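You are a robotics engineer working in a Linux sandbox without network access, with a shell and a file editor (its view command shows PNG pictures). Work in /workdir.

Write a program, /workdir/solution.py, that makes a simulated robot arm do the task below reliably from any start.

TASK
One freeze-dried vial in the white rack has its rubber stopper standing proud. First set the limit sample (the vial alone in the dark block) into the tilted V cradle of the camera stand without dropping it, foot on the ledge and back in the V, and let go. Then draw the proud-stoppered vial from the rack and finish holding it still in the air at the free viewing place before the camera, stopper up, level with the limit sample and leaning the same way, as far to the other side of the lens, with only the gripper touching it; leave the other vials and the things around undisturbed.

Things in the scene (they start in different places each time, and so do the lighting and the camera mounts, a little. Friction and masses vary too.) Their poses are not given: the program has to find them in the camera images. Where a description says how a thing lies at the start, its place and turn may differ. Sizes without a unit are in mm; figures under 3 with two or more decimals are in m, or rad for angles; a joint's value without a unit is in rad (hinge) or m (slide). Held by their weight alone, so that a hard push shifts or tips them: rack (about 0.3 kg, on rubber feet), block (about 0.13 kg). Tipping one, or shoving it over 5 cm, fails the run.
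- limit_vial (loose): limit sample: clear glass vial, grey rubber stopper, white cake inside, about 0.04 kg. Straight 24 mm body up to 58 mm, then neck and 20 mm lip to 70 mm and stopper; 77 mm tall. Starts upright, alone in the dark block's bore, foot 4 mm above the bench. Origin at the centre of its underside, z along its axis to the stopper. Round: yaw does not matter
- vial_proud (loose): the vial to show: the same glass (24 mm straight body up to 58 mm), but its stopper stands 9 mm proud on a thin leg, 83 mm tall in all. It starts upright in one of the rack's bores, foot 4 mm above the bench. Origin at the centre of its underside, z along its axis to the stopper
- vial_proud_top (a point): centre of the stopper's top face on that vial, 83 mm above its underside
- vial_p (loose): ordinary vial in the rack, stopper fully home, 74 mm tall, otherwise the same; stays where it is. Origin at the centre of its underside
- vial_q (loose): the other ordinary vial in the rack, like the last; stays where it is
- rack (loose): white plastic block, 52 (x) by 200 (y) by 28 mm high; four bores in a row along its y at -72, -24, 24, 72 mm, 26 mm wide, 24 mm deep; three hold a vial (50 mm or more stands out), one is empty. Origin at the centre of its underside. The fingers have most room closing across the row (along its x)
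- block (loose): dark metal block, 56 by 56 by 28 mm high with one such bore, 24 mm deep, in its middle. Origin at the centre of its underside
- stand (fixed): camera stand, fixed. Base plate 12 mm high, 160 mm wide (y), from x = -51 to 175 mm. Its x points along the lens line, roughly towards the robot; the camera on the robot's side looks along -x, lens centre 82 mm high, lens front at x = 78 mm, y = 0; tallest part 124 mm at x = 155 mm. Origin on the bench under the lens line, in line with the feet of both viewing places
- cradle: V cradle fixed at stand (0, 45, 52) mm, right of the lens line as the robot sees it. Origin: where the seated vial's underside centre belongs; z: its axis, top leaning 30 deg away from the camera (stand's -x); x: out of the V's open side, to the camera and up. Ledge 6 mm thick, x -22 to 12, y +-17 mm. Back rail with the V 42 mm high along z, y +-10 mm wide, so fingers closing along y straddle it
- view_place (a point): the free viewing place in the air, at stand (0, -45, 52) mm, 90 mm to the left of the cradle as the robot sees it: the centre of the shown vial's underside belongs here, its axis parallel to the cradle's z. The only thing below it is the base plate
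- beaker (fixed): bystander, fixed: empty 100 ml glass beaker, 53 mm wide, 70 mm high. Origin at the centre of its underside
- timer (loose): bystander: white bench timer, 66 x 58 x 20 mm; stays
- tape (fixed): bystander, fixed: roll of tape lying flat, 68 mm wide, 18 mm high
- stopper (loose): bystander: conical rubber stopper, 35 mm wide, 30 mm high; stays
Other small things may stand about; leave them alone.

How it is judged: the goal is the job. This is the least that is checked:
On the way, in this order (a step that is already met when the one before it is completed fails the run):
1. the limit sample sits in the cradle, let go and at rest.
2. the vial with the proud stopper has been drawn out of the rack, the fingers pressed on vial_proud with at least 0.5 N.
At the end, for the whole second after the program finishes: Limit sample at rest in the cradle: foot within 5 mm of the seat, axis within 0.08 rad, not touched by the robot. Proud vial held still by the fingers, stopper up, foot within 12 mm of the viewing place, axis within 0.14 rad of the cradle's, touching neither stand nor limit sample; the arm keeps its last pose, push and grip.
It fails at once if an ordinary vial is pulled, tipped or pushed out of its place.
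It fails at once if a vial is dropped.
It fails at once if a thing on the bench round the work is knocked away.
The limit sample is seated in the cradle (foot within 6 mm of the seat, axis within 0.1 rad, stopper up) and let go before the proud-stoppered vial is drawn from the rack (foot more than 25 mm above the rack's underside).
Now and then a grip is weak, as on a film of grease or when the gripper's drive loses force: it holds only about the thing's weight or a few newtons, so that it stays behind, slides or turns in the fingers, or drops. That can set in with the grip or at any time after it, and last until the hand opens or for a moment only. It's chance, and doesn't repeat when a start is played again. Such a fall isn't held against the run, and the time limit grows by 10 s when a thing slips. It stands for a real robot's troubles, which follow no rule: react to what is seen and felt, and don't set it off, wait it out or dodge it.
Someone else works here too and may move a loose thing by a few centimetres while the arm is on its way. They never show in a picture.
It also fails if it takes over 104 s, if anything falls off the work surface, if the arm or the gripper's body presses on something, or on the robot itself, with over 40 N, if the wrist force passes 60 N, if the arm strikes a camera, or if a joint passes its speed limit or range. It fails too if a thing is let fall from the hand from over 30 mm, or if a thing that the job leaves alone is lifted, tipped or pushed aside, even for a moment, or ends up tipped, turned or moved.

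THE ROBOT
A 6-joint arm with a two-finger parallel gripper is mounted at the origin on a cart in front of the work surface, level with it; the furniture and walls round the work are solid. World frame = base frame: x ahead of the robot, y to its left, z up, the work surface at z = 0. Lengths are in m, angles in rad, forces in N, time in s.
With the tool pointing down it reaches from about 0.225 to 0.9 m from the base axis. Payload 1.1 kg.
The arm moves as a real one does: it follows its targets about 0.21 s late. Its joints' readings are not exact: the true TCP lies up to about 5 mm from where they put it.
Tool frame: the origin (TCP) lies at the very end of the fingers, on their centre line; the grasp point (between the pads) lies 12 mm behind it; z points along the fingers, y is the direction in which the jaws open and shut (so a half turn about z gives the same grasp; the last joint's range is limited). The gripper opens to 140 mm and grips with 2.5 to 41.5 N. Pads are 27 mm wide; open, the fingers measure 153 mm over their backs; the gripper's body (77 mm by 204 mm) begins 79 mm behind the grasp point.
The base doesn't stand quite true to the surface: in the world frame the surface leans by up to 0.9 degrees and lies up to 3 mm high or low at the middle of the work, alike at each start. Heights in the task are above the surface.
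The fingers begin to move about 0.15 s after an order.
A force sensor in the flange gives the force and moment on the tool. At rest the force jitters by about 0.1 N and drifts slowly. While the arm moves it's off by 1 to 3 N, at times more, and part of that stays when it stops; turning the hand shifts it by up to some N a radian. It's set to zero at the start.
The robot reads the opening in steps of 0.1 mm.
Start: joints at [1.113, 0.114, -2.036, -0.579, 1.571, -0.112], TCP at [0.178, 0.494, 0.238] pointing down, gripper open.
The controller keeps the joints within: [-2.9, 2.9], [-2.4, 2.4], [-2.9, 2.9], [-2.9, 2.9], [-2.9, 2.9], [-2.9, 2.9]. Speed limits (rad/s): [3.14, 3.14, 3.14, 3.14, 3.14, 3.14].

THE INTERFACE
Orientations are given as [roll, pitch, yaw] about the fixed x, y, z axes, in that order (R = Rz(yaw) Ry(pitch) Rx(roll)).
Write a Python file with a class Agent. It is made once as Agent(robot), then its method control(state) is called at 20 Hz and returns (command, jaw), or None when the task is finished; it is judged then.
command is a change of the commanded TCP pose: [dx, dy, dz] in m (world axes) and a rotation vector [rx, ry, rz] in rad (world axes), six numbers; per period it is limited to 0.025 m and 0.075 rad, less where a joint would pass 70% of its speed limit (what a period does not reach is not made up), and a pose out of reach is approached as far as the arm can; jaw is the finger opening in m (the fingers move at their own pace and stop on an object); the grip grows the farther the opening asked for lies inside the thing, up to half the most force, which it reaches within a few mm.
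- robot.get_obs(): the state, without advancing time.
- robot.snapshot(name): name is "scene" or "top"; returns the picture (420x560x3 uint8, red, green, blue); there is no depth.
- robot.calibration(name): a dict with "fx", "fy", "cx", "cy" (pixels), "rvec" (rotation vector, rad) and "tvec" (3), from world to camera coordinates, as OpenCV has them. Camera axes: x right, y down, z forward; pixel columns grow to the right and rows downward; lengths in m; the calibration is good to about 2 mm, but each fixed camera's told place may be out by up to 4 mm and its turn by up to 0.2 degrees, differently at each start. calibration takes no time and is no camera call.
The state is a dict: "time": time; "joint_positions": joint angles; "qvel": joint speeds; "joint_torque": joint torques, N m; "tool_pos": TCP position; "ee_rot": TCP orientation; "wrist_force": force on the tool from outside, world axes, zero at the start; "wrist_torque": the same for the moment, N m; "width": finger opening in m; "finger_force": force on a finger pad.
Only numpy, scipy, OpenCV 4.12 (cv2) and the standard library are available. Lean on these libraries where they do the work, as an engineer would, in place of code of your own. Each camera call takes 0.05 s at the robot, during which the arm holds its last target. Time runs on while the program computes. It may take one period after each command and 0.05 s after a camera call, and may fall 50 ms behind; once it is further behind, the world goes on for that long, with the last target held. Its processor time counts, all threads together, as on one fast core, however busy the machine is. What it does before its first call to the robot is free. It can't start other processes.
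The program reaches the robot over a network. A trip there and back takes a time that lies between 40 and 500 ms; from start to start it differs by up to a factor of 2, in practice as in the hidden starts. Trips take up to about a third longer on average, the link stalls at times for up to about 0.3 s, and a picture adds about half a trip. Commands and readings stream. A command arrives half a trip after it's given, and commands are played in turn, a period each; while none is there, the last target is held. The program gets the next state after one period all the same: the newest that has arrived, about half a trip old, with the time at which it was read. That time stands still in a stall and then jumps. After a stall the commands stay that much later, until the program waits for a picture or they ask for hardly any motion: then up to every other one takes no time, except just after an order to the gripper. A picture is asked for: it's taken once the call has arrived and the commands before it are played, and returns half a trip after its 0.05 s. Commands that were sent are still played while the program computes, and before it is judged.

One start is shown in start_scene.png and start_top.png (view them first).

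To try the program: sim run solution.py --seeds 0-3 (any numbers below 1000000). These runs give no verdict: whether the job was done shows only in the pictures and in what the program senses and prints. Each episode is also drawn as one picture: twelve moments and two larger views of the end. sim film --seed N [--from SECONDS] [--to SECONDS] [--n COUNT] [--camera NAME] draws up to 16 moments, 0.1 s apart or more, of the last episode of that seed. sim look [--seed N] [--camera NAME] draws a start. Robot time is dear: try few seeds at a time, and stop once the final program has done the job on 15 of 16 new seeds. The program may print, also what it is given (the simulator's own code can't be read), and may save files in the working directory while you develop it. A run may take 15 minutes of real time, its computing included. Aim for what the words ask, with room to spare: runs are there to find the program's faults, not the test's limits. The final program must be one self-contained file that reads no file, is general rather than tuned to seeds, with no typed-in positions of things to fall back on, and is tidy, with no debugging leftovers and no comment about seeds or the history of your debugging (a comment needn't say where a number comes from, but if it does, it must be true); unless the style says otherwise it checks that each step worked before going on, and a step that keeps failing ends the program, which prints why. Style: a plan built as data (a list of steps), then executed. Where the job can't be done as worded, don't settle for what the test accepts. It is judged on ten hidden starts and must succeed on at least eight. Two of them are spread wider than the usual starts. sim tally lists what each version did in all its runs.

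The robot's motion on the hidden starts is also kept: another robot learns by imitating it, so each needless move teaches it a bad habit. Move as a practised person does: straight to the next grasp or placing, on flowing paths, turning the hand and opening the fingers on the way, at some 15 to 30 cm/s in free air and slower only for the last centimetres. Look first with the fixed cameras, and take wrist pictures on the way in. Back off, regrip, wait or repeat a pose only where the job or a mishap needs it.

View /workdir/start_scene.png

View /workdir/start_top.png

```bash
cd /workdir; ls -la; sim --help; sim run --help; sim look --help; sim film --help; nproc; python3 -V
```

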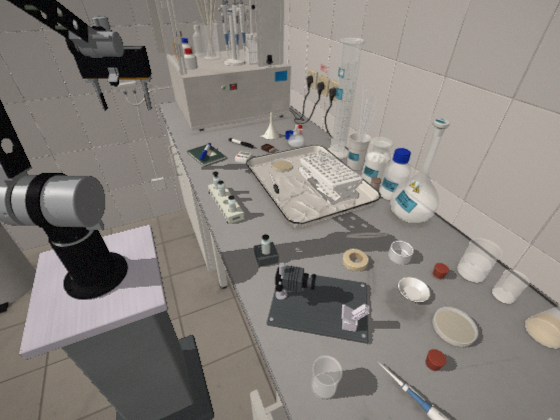

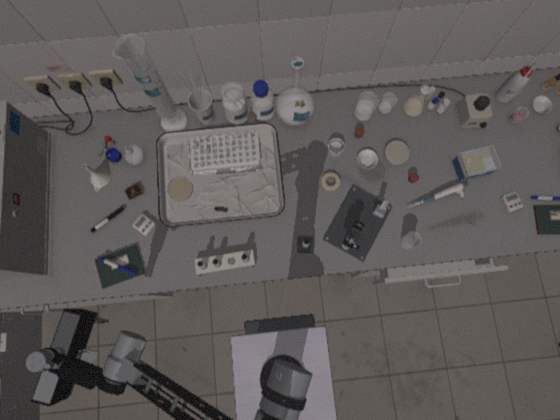

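```text
total 760
drwxr-xr-x  3 agent agent   4096 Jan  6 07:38 .
drwxr-xr-x 23 root  root    4096 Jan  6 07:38 ..
drwxr-xr-x  2 agent agent   4096 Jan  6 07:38 pics
-rw-r--r--  1 agent agent 372786 Jan  1  1970 start_scene.png
-rw-r--r--  1 agent agent 386517 Jan  1  1970 start_top.png
usage: sim [-h] {run,look,film,tally} ...

positional arguments:
  {run,look,film,tally}

options:
  -h, --help            show this help message and exit
usage: sim run [-h] [--seeds SEEDS] [--film] program

positional arguments:
  program

options:
  -h, --help     show this help message and exit
  --seeds SEEDS
  --film
usage: sim look [-h] [--seed SEED] [--camera CAMERA]

options:
  -h, --help       show this help message and exit
  --seed SEED
  --camera CAMERA
usage: sim film [-h] [--seed SEED] [--from START] [--to STOP] [--n N]
                [--camera CAMERA]

options:
  -h, --help       show this help message and exit
  --seed SEED
  --from START
  --to STOP
  --n N
  --camera CAMERA
4
Python 3.13.15
```

```bash
cd /workdir; mkdir -p d; cat > grab.py <<'E'
import numpy as np, cv2, pickle, time, os
class Agent:
    def __init__(s, robot):
        s.r=robot
    def control(s, st):
        d={'st':st}
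        for n in ('scene','top'):
            d[n]=[s.r.snapshot(n) for _ in range(3)]
            d['c'+n]=s.r.calibration(n)
            print(n,d['c'+n])
        print(st, s.r.get_obs()['time'], os.getcwd())
        k=len(os.listdir('/workdir/d'))
        pickle.dump(d,open('/workdir/d/g%03d.pkl'%k,'wb'))
        return None
E
sim run grab.py --seeds 0-1; ls -la d pics; sim look --seed 2; sim tally
python3 -c "
import cv2
a=cv2.imread('start_scene.png');b=cv2.imread('start_top.png')
cv2.imwrite('/tmp/a.png',cv2.resize(a[150:370,180:420],None,fx=5,fy=5,interpolation=cv2.INTER_CUBIC))
cv2.imwrite('/tmp/b.png',cv2.resize(b[160:300,180:420],None,fx=6,fy=6,interpolation=cv2.INTER_CUBIC))"
```

View /tmp/a.png

View /tmp/b.png

```text
seed 0: ran (3.3 s)
  peaks (forces smoothed over 0.04 s; joint_speed as a share of its limit): {'wrist_N': 0.03, 'joint_speed': 0.0}
  printed:
    scene {'fx': 305.2661693366237, 'fy': 305.2661693366237, 'cx': 279.82061956333416, 'cy': 210.26118791378664, 'rvec': array([ 2.19346257, -0.52338352,  0.2242601 ]), 'tvec': array([-0.47003618,  0.18088724,  0.81437611])}
    top {'fx': 393.1357030170097, 'fy': 393.1357030170097, 'cx': 281.49783414102933, 'cy': 215.9452013682443, 'rvec': array([ 2.11608688, -2.12060304,  0.22853334]), 'tvec': array([-0.01807315,  0.53367295,  1.28387303])}
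    {'time': 0.0, 'joint_positions': array([ 1.11299046,  0.11381346, -2.03697875, -0.5777557 ,  1.57079916,
           -0.11202007]), 'qvel': array([ 0.00099962, -0.00061687, -0.00169663, -0.00110227, -0.00148352,
            0.00030061]), 'joint_torque': array([ 6.88458396e-02, -1.44201668e+01,  1.03254936e+01, -2.20539691e+00,
           -8.06585694e-03,  1.92141537e-02]), 'tool_pos': array([0.17760052, 0.49321729, 0.2377184 ]), 'ee_rot': array([-3.14133942e+00,  2.22582616e-03,  1.22501081e+00]), 'wrist_force': array([0., 0., 0.]), 'wrist_torque': array([-8.21015035e-05, -1.15519438e-03,  6.98789097e-04]), 'finger_force': 0.0, 'width': 0.13968} 1.9083 /workdir
seed 1: ran (3.35 s)
  peaks (forces smoothed over 0.04 s; joint_speed as a share of its limit): {'wrist_N': 0.03, 'joint_speed': 0.0}
  printed:
    scene {'fx': 305.2661693366237, 'fy': 305.2661693366237, 'cx': 279.82061956333416, 'cy': 210.26118791378664, 'rvec': array([ 2.19490251, -0.51734369,  0.2531454 ]), 'tvec': array([-0.49334126,  0.19390559,  0.7898947 ])}
    top {'fx': 393.1357030170097, 'fy': 393.1357030170097, 'cx': 281.49783414102933, 'cy': 215.9452013682443, 'rvec': array([ 2.11491972, -2.15304525,  0.20900213]), 'tvec': array([-0.03003992,  0.50409851,  1.29315917])}
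    {'time': 0.0, 'joint_positions': array([ 1.11299979,  0.11382201, -2.03699175, -0.57776498,  1.57080179,
           -0.1119954 ]), 'qvel': array([-8.91203079e-05,  1.50615961e-04, -1.46442229e-03, -5.12537332e-04,
            1.54610779e-03,  1.67435509e-03]), 'joint_torque': array([  0.0792328 , -14.48297672,  10.34920022,  -2.19828362,
             0.04486379,   0.04465937]), 'tool_pos': array([0.17759376, 0.49321595, 0.23770924]), 'ee_rot': array([-3.14133549e+00,  2.23772841e-03,  1.22499547e+00]), 'wrist_force': array([0., 0., 0.]), 'wrist_torque': array([0.01338936, 0.00892573, 0.00504526]), 'finger_force': 0.0, 'width': 0.13968} 1.9583 /workdir
2 run
d:
total 8280
drwxr-xr-x 2 agent agent    4096 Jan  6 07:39 .
drwxr-xr-x 4 agent agent    4096 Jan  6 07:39 ..
-rw-r--r-- 1 agent agent 4235031 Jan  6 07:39 g000.pkl
-rw-r--r-- 1 agent agent 4235031 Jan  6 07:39 g001.pkl

pics:
total 8
drwxr-xr-x 2 agent agent 4096 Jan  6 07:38 .
drwxr-xr-x 4 agent agent 4096 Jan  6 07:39 ..
picture: /workdir/pics/look_1.png
version 1, grab.py: 2 runs, on seeds 0-1; peak wrist force 0 N, highest fall 0 mm, largest shift of a thing to be left alone 0 mm
The program as it stands hasn't run.
```

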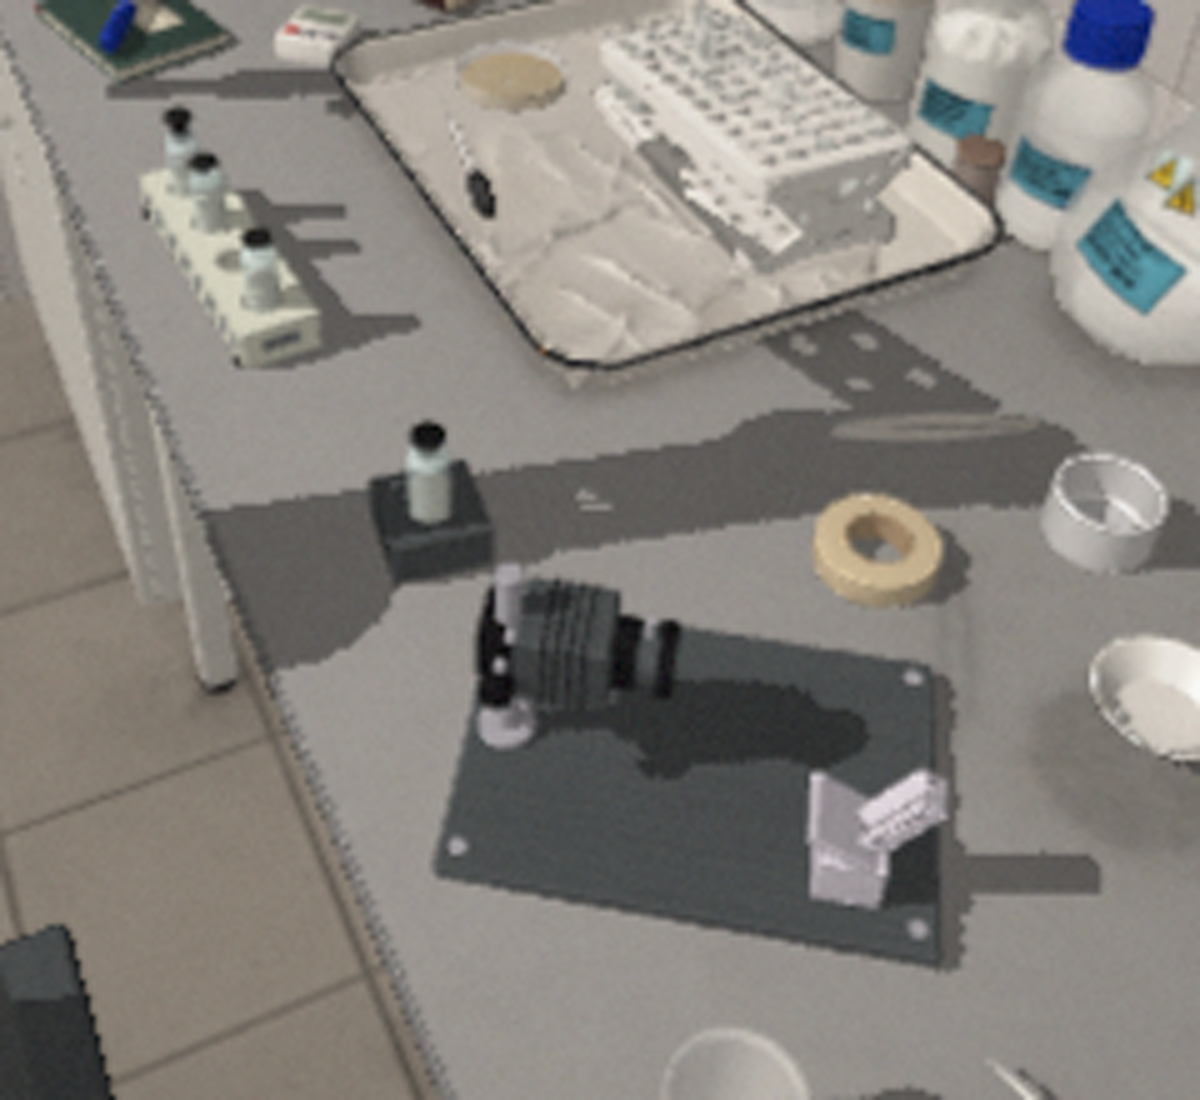

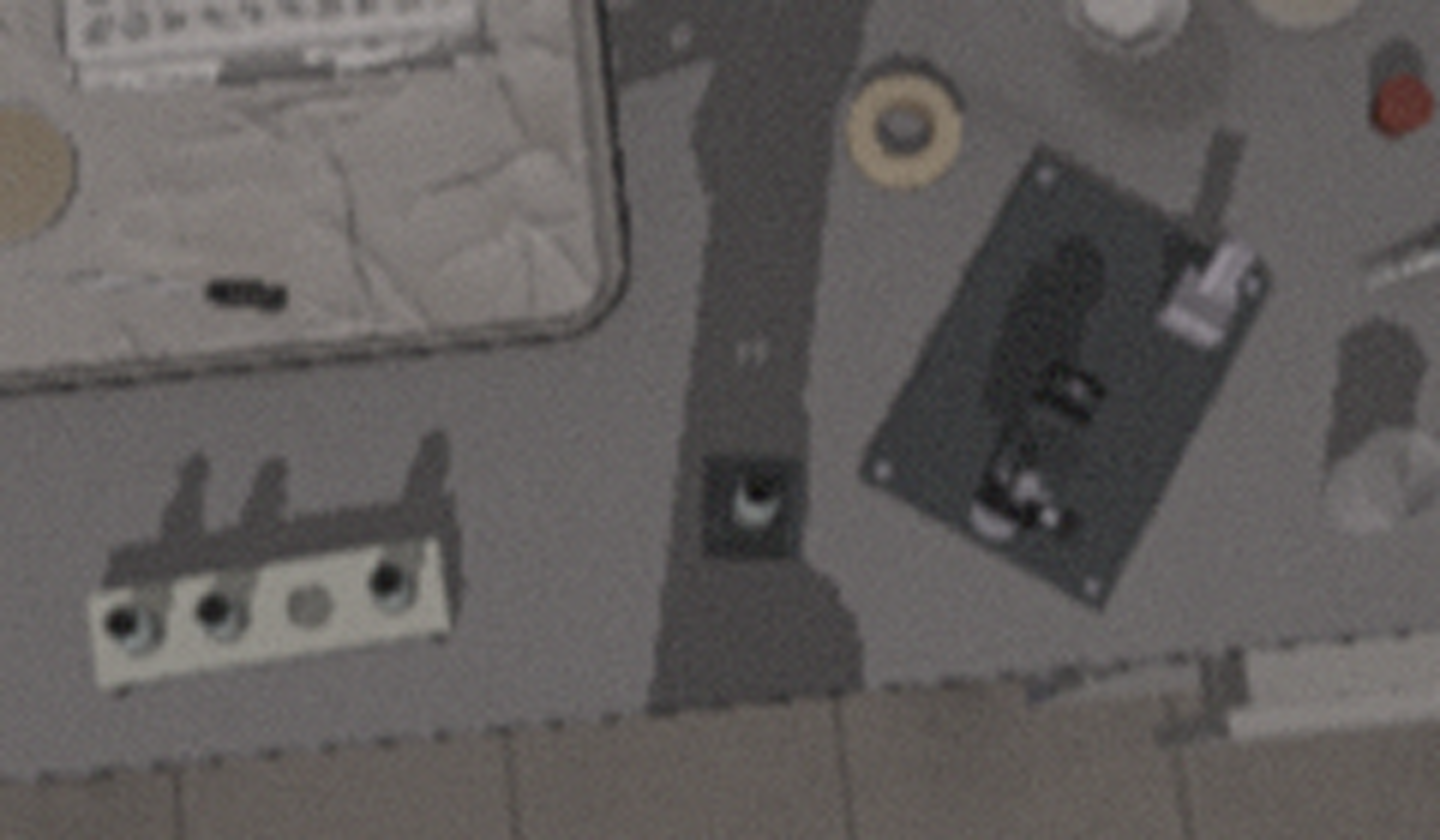

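```bash
cd /workdir; python3 -c "
import cv2;print(cv2.imread('pics/look_1.png').shape)"; sim look --seed 3 --camera top;  sim look --seed 3 --camera scene; sim look --seed 3 --camera foo; ls pics
```

View /workdir/pics/look_1.png

```text
(420, 560, 3)
picture: /workdir/pics/look_2.png
picture: /workdir/pics/look_3.png
look_1.png
look_2.png
look_3.png
refused: cameras: scene, top
```

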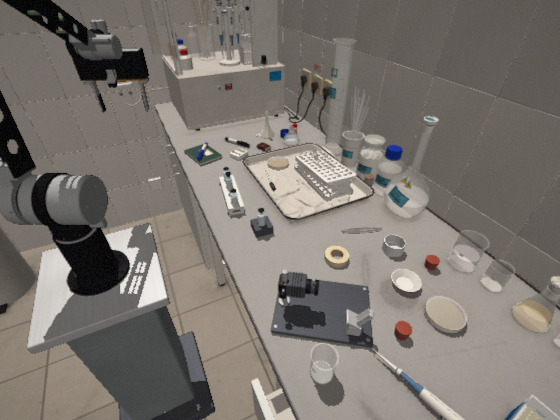

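```bash
cd /workdir; sed -i 's/range(3)/range(2)/; /print/d' grab.py; sim run grab.py --seeds 2-23 | grep -c ran; cat > /tmp/m.py <<'E'
import pickle,glob,cv2,numpy as np
fs=sorted(glob.glob('/workdir/d/g*.pkl'))
D=[pickle.load(open(f,'rb')) for f in fs]
for k in range(2):
  for n,(y0,y1,x0,x1) in (('scene',(140,380,170,430)),('top',(140,320,160,440))):
    ims=[cv2.resize(d[n][0][y0:y1,x0:x1,::-1],None,fx=1.8,fy=1.8,interpolation=cv2.INTER_CUBIC) for d in D[12*k:12*k+12]]
    cv2.imwrite(f'/tmp/{n}{k}.png',np.vstack([np.hstack(ims[i*4:i*4+4]) for i in range(3)]))
for d in D[:8]:
  for n in('cscene','ctop'):
    R=cv2.Rodrigues(d[n]['rvec'])[0];print(n,-R.T@d[n]['tvec'],d[n]['fx'],d[n]['cx'],end=' ')
  print()
E
python3 /tmp/m.py
```

View /tmp/scene0.png

View /tmp/top0.png

View /tmp/scene1.png

View /tmp/top1.png

```text
22
cscene [ 0.20155214 -0.68274411  0.6403904 ] 305.2661693366237 279.82061956333416 ctop [ 0.26173323 -0.00500035  1.36562591] 393.1357030170097 281.49783414102933 
cscene [ 0.21685537 -0.66490275  0.644823  ] 305.2661693366237 279.82061956333416 ctop [ 0.26398468 -0.01647159  1.36283495] 393.1357030170097 281.49783414102933 
cscene [ 0.19752187 -0.68455997  0.65097997] 305.2661693366237 279.82061956333416 ctop [ 0.24848769 -0.02279893  1.38951858] 393.1357030170097 281.49783414102933 
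cscene [ 0.2064217  -0.67329876  0.65500288] 305.2661693366237 279.82061956333416 ctop [ 0.26397345 -0.0233916   1.38487164] 393.1357030170097 281.49783414102933 
cscene [ 0.21311787 -0.66179525  0.66465902] 305.2661693366237 279.82061956333416 ctop [ 0.26576609 -0.01799726  1.36032154] 393.1357030170097 281.49783414102933 
cscene [ 0.20749933 -0.6563307   0.64225448] 305.2661693366237 279.82061956333416 ctop [ 0.23953964 -0.01718475  1.3897206 ] 393.1357030170097 281.49783414102933 
cscene [ 0.2187927  -0.65632533  0.66579647] 305.2661693366237 279.82061956333416 ctop [ 0.24820433 -0.03641166  1.38936682] 393.1357030170097 281.49783414102933 
cscene [ 0.18815802 -0.67774339  0.63854911] 305.2661693366237 279.82061956333416 ctop [ 0.26580972 -0.00652367  1.35894937] 393.1357030170097 281.49783414102933
```

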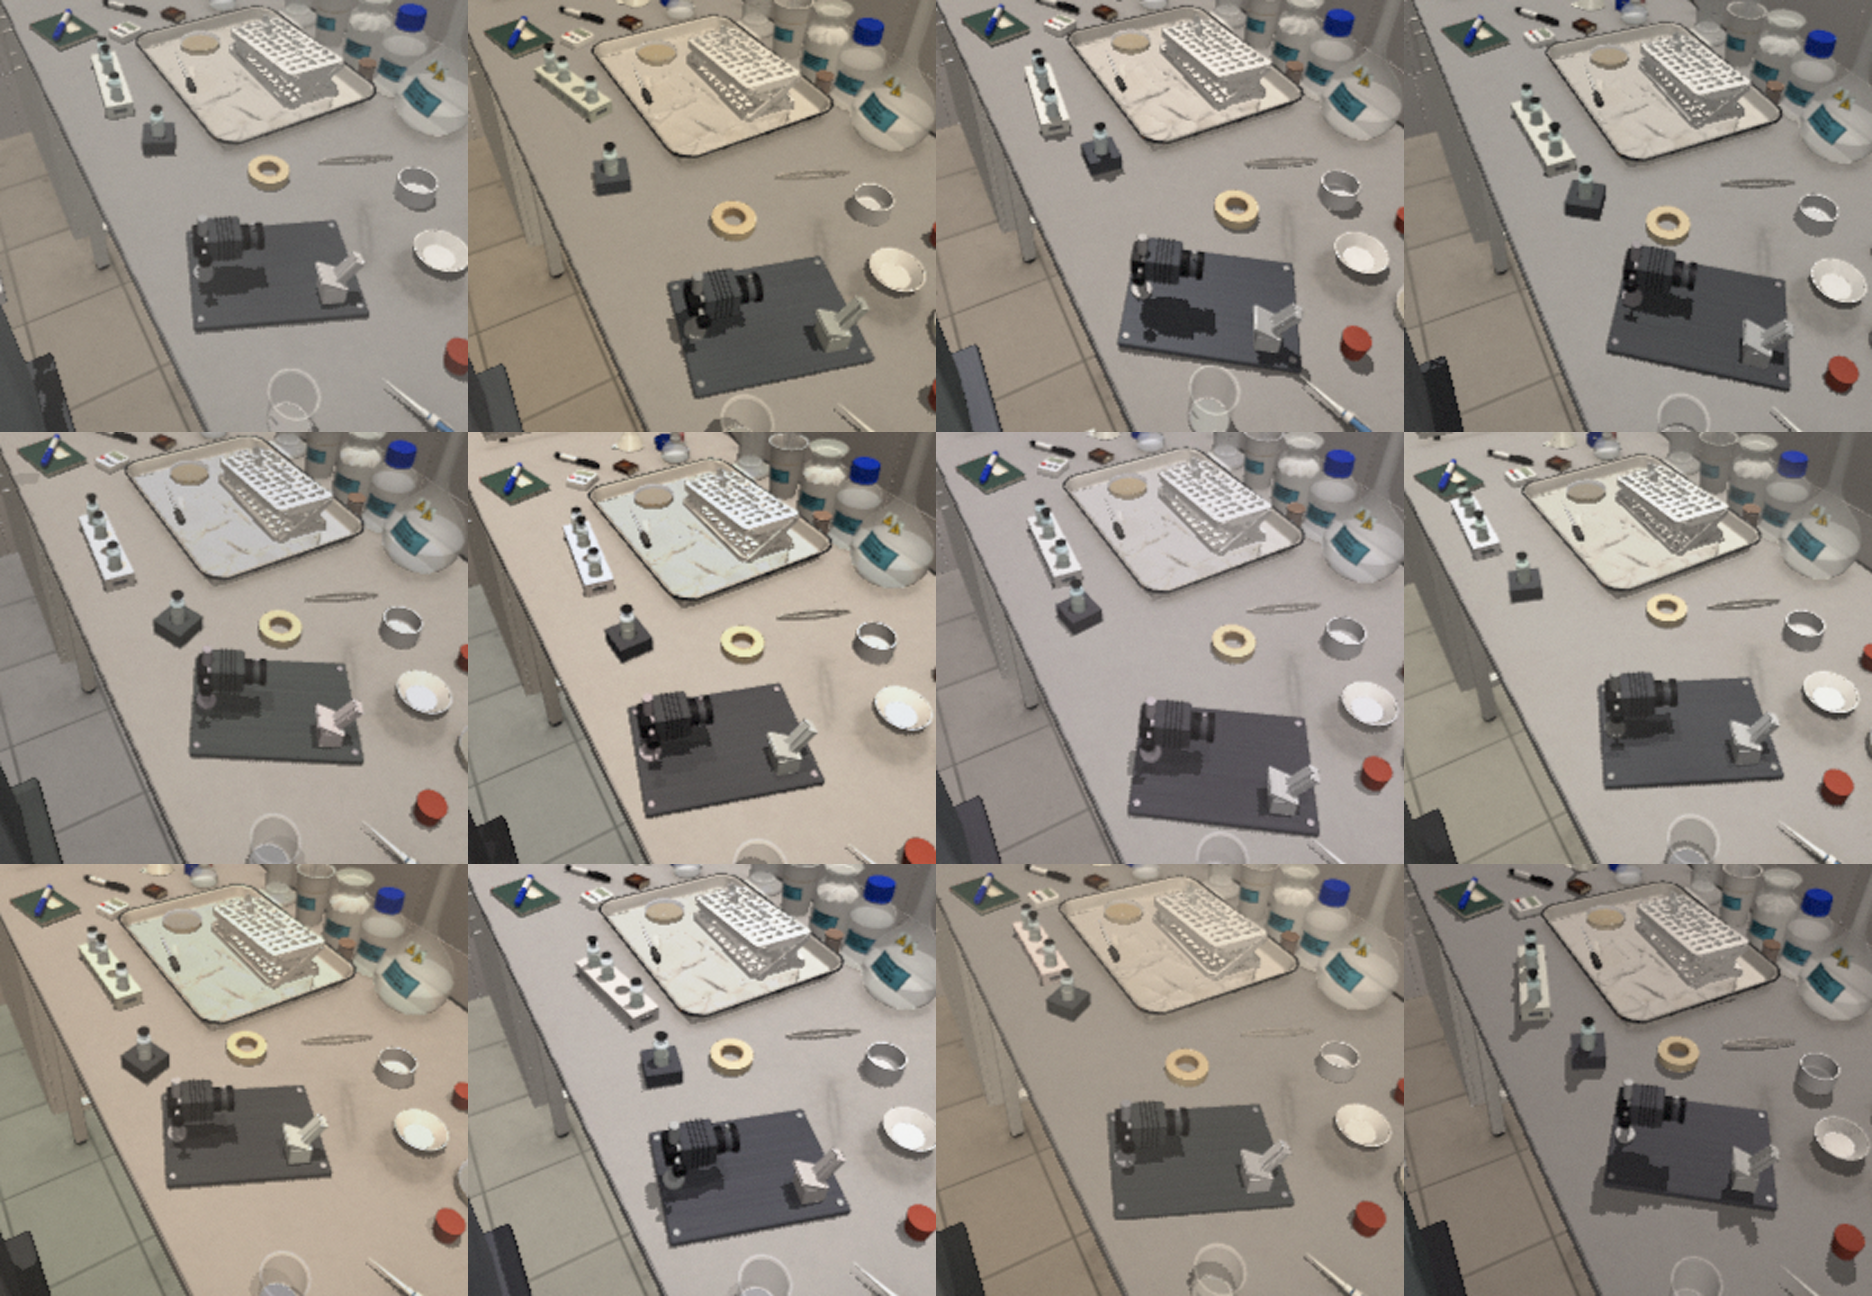

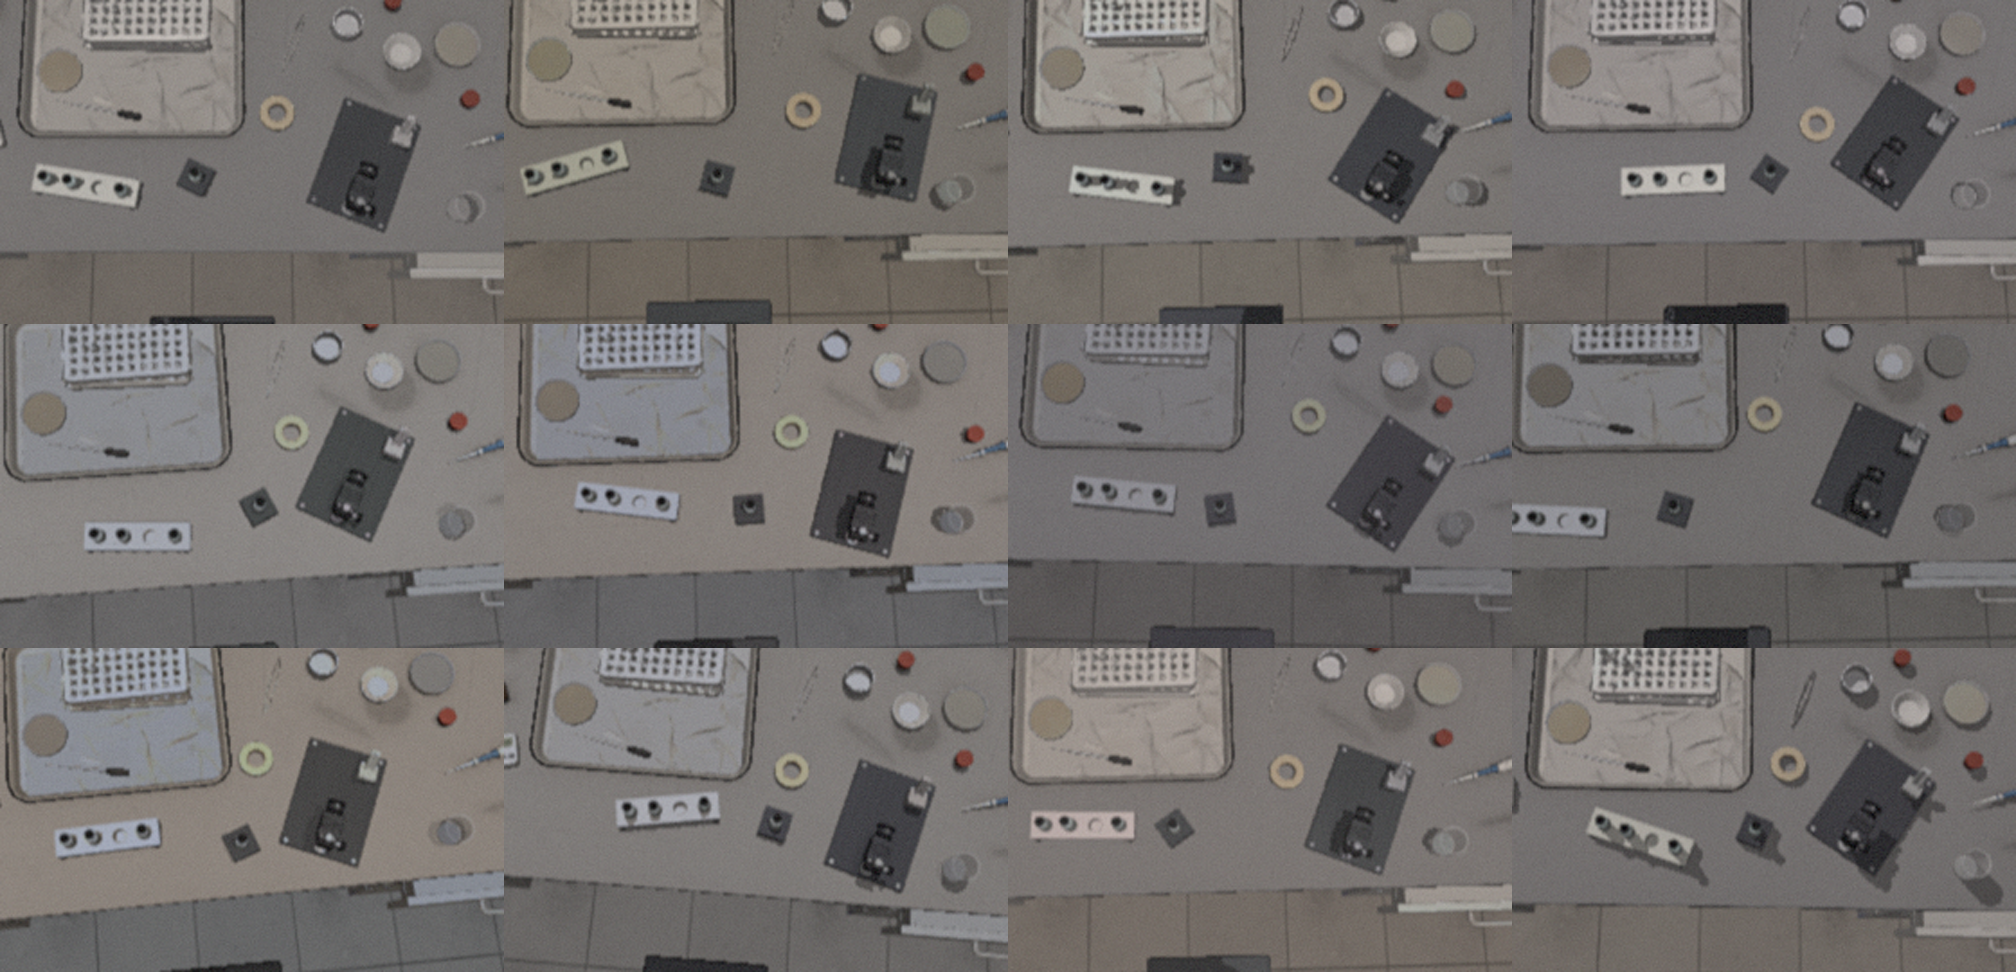

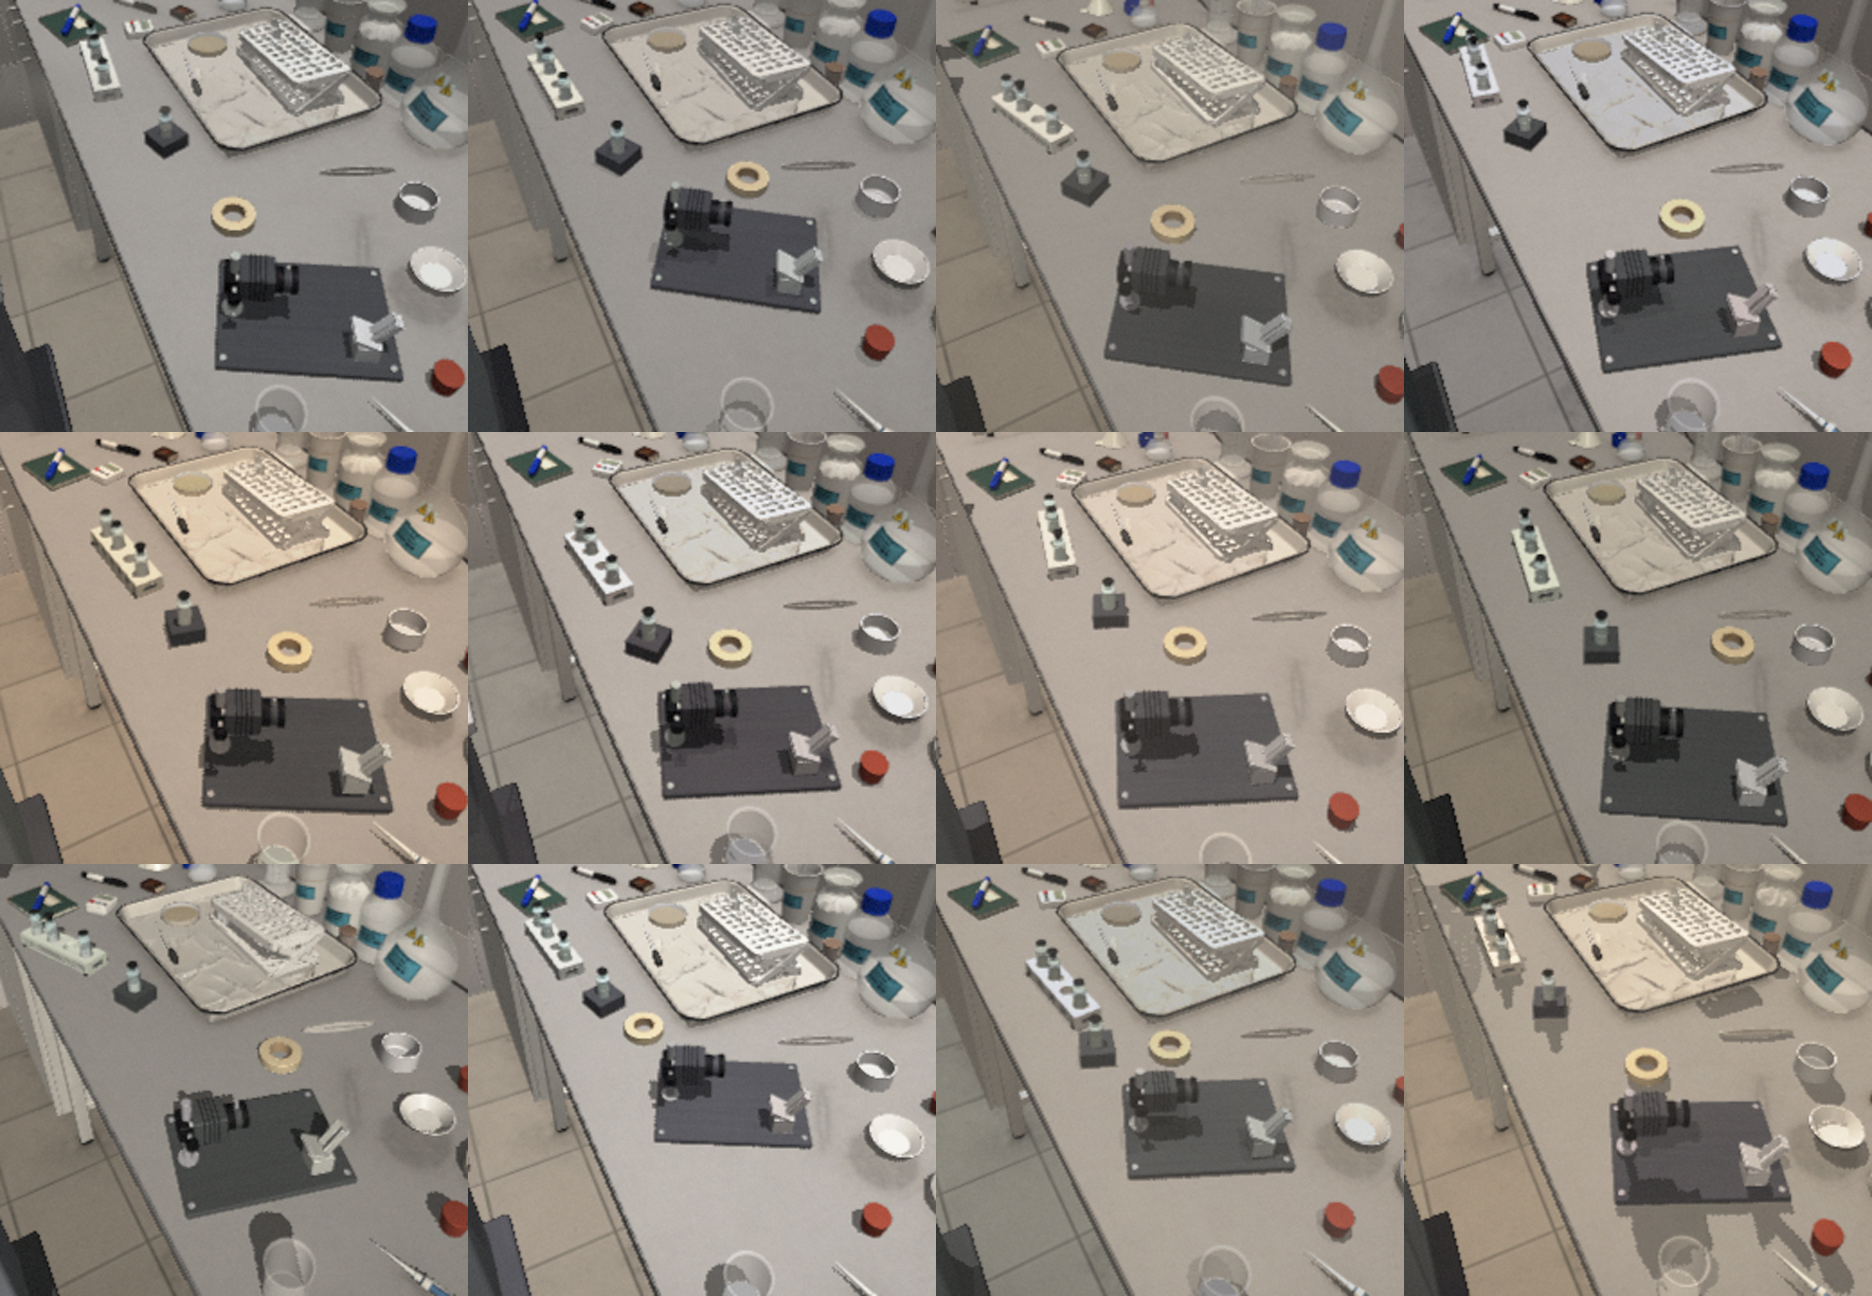

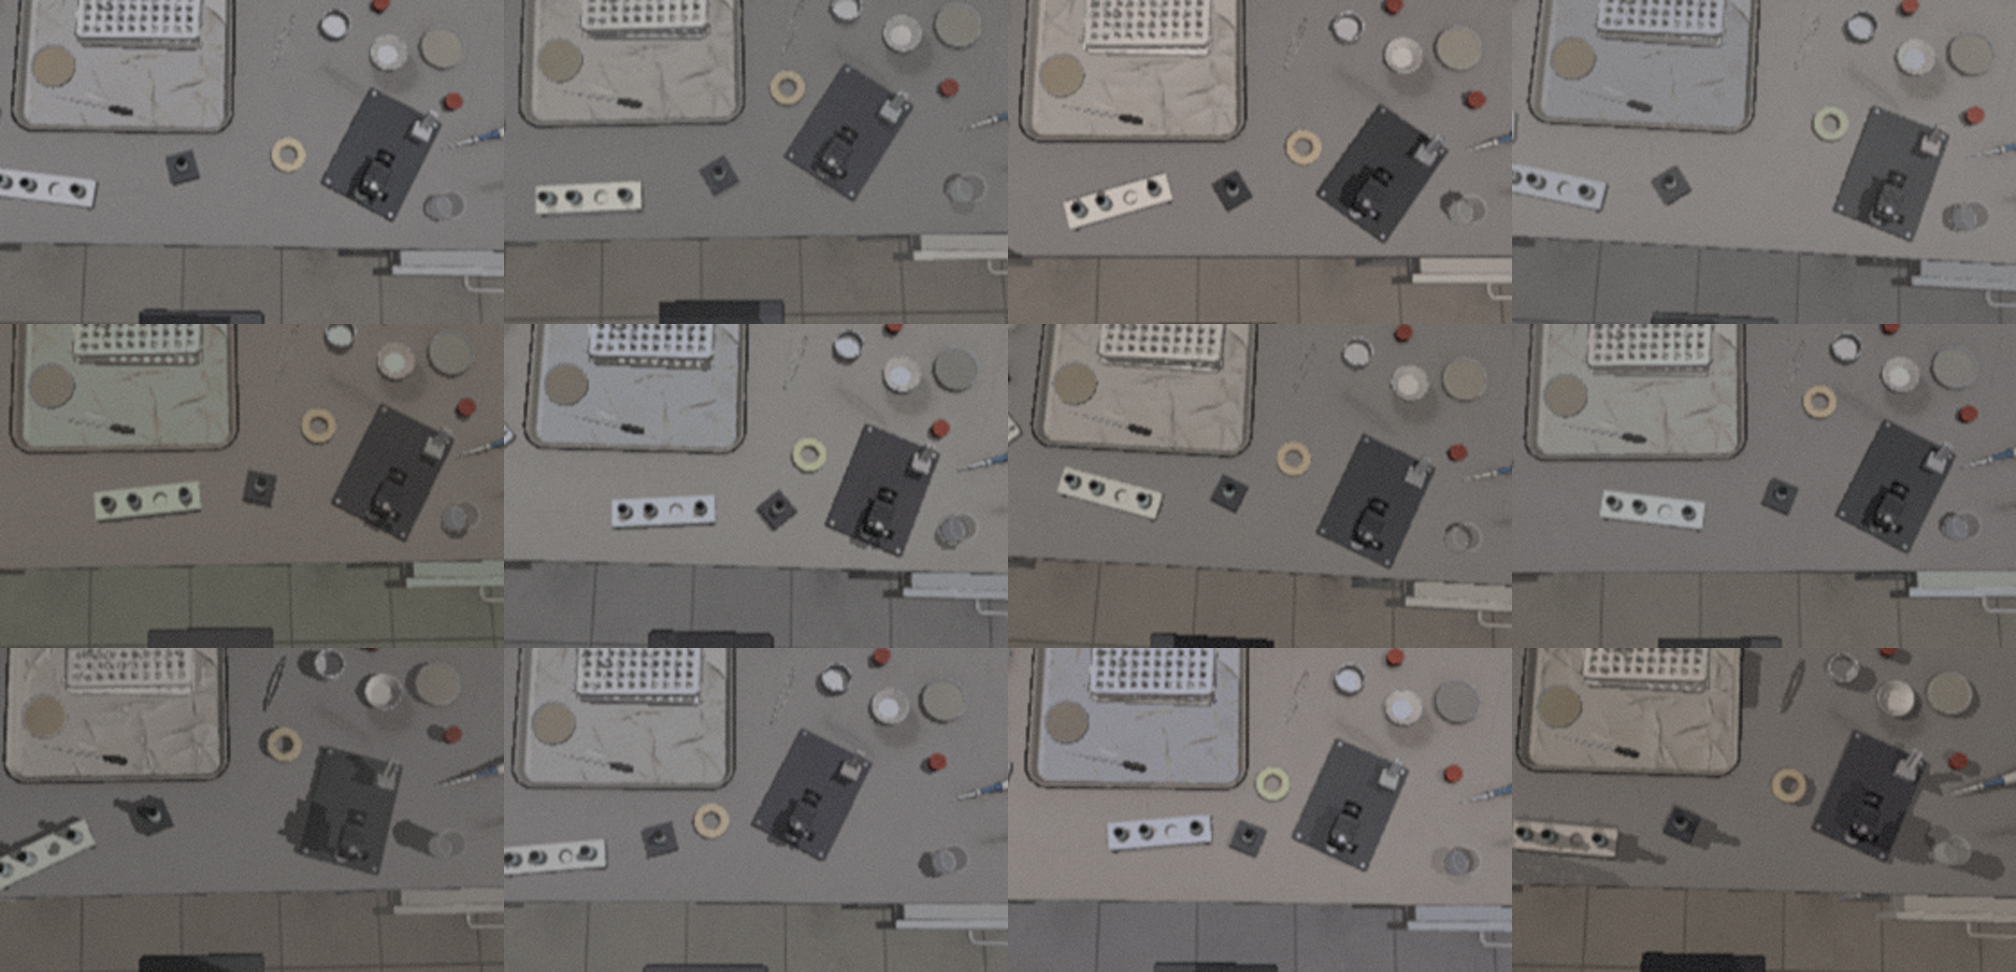

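```bash
cd /workdir; cat > /tmp/m.py <<'E'
import pickle,glob,cv2,numpy as np
fs=sorted(glob.glob('/workdir/d/g*.pkl'))
D=[pickle.load(open(f,'rb')) for f in fs]
C={0:(112,80),1:(105,90),4:(105,112),7:(72,92),9:(148,122),12:(100,65),20:(62,80),23:(92,80)}
ims=[]
for k,(x,y) in C.items():
    x=int(170+x/1.8);y=int(140+y/1.8)
    im=np.mean(D[k]['scene'],0).astype(np.uint8)[y-30:y+26,x-26:x+26,::-1]
    ims.append(cv2.resize(im,None,fx=9,fy=9,interpolation=cv2.INTER_NEAREST))
cv2.imwrite('/tmp/a.png',np.vstack([np.hstack(ims[:4]),np.hstack(ims[4:])]))
d=D[0]
print([np.std(d[n][0].astype(float)-d[n][1])/1.41 for n in('scene','top')])
cv2.imwrite('/tmp/b.png',np.hstack([cv2.resize(d['scene'][0][10:130,50:170,::-1],None,fx=7,fy=7,interpolation=cv2.INTER_CUBIC),cv2.resize(d['scene'][0][235:355,265:385,::-1],None,fx=7,fy=7,interpolation=cv2.INTER_CUBIC)]))
E
python3 /tmp/m.py
```

View /tmp/a.png

View /tmp/b.png

```text
[np.float64(1.607528215669386), np.float64(2.616363740071117)]
```

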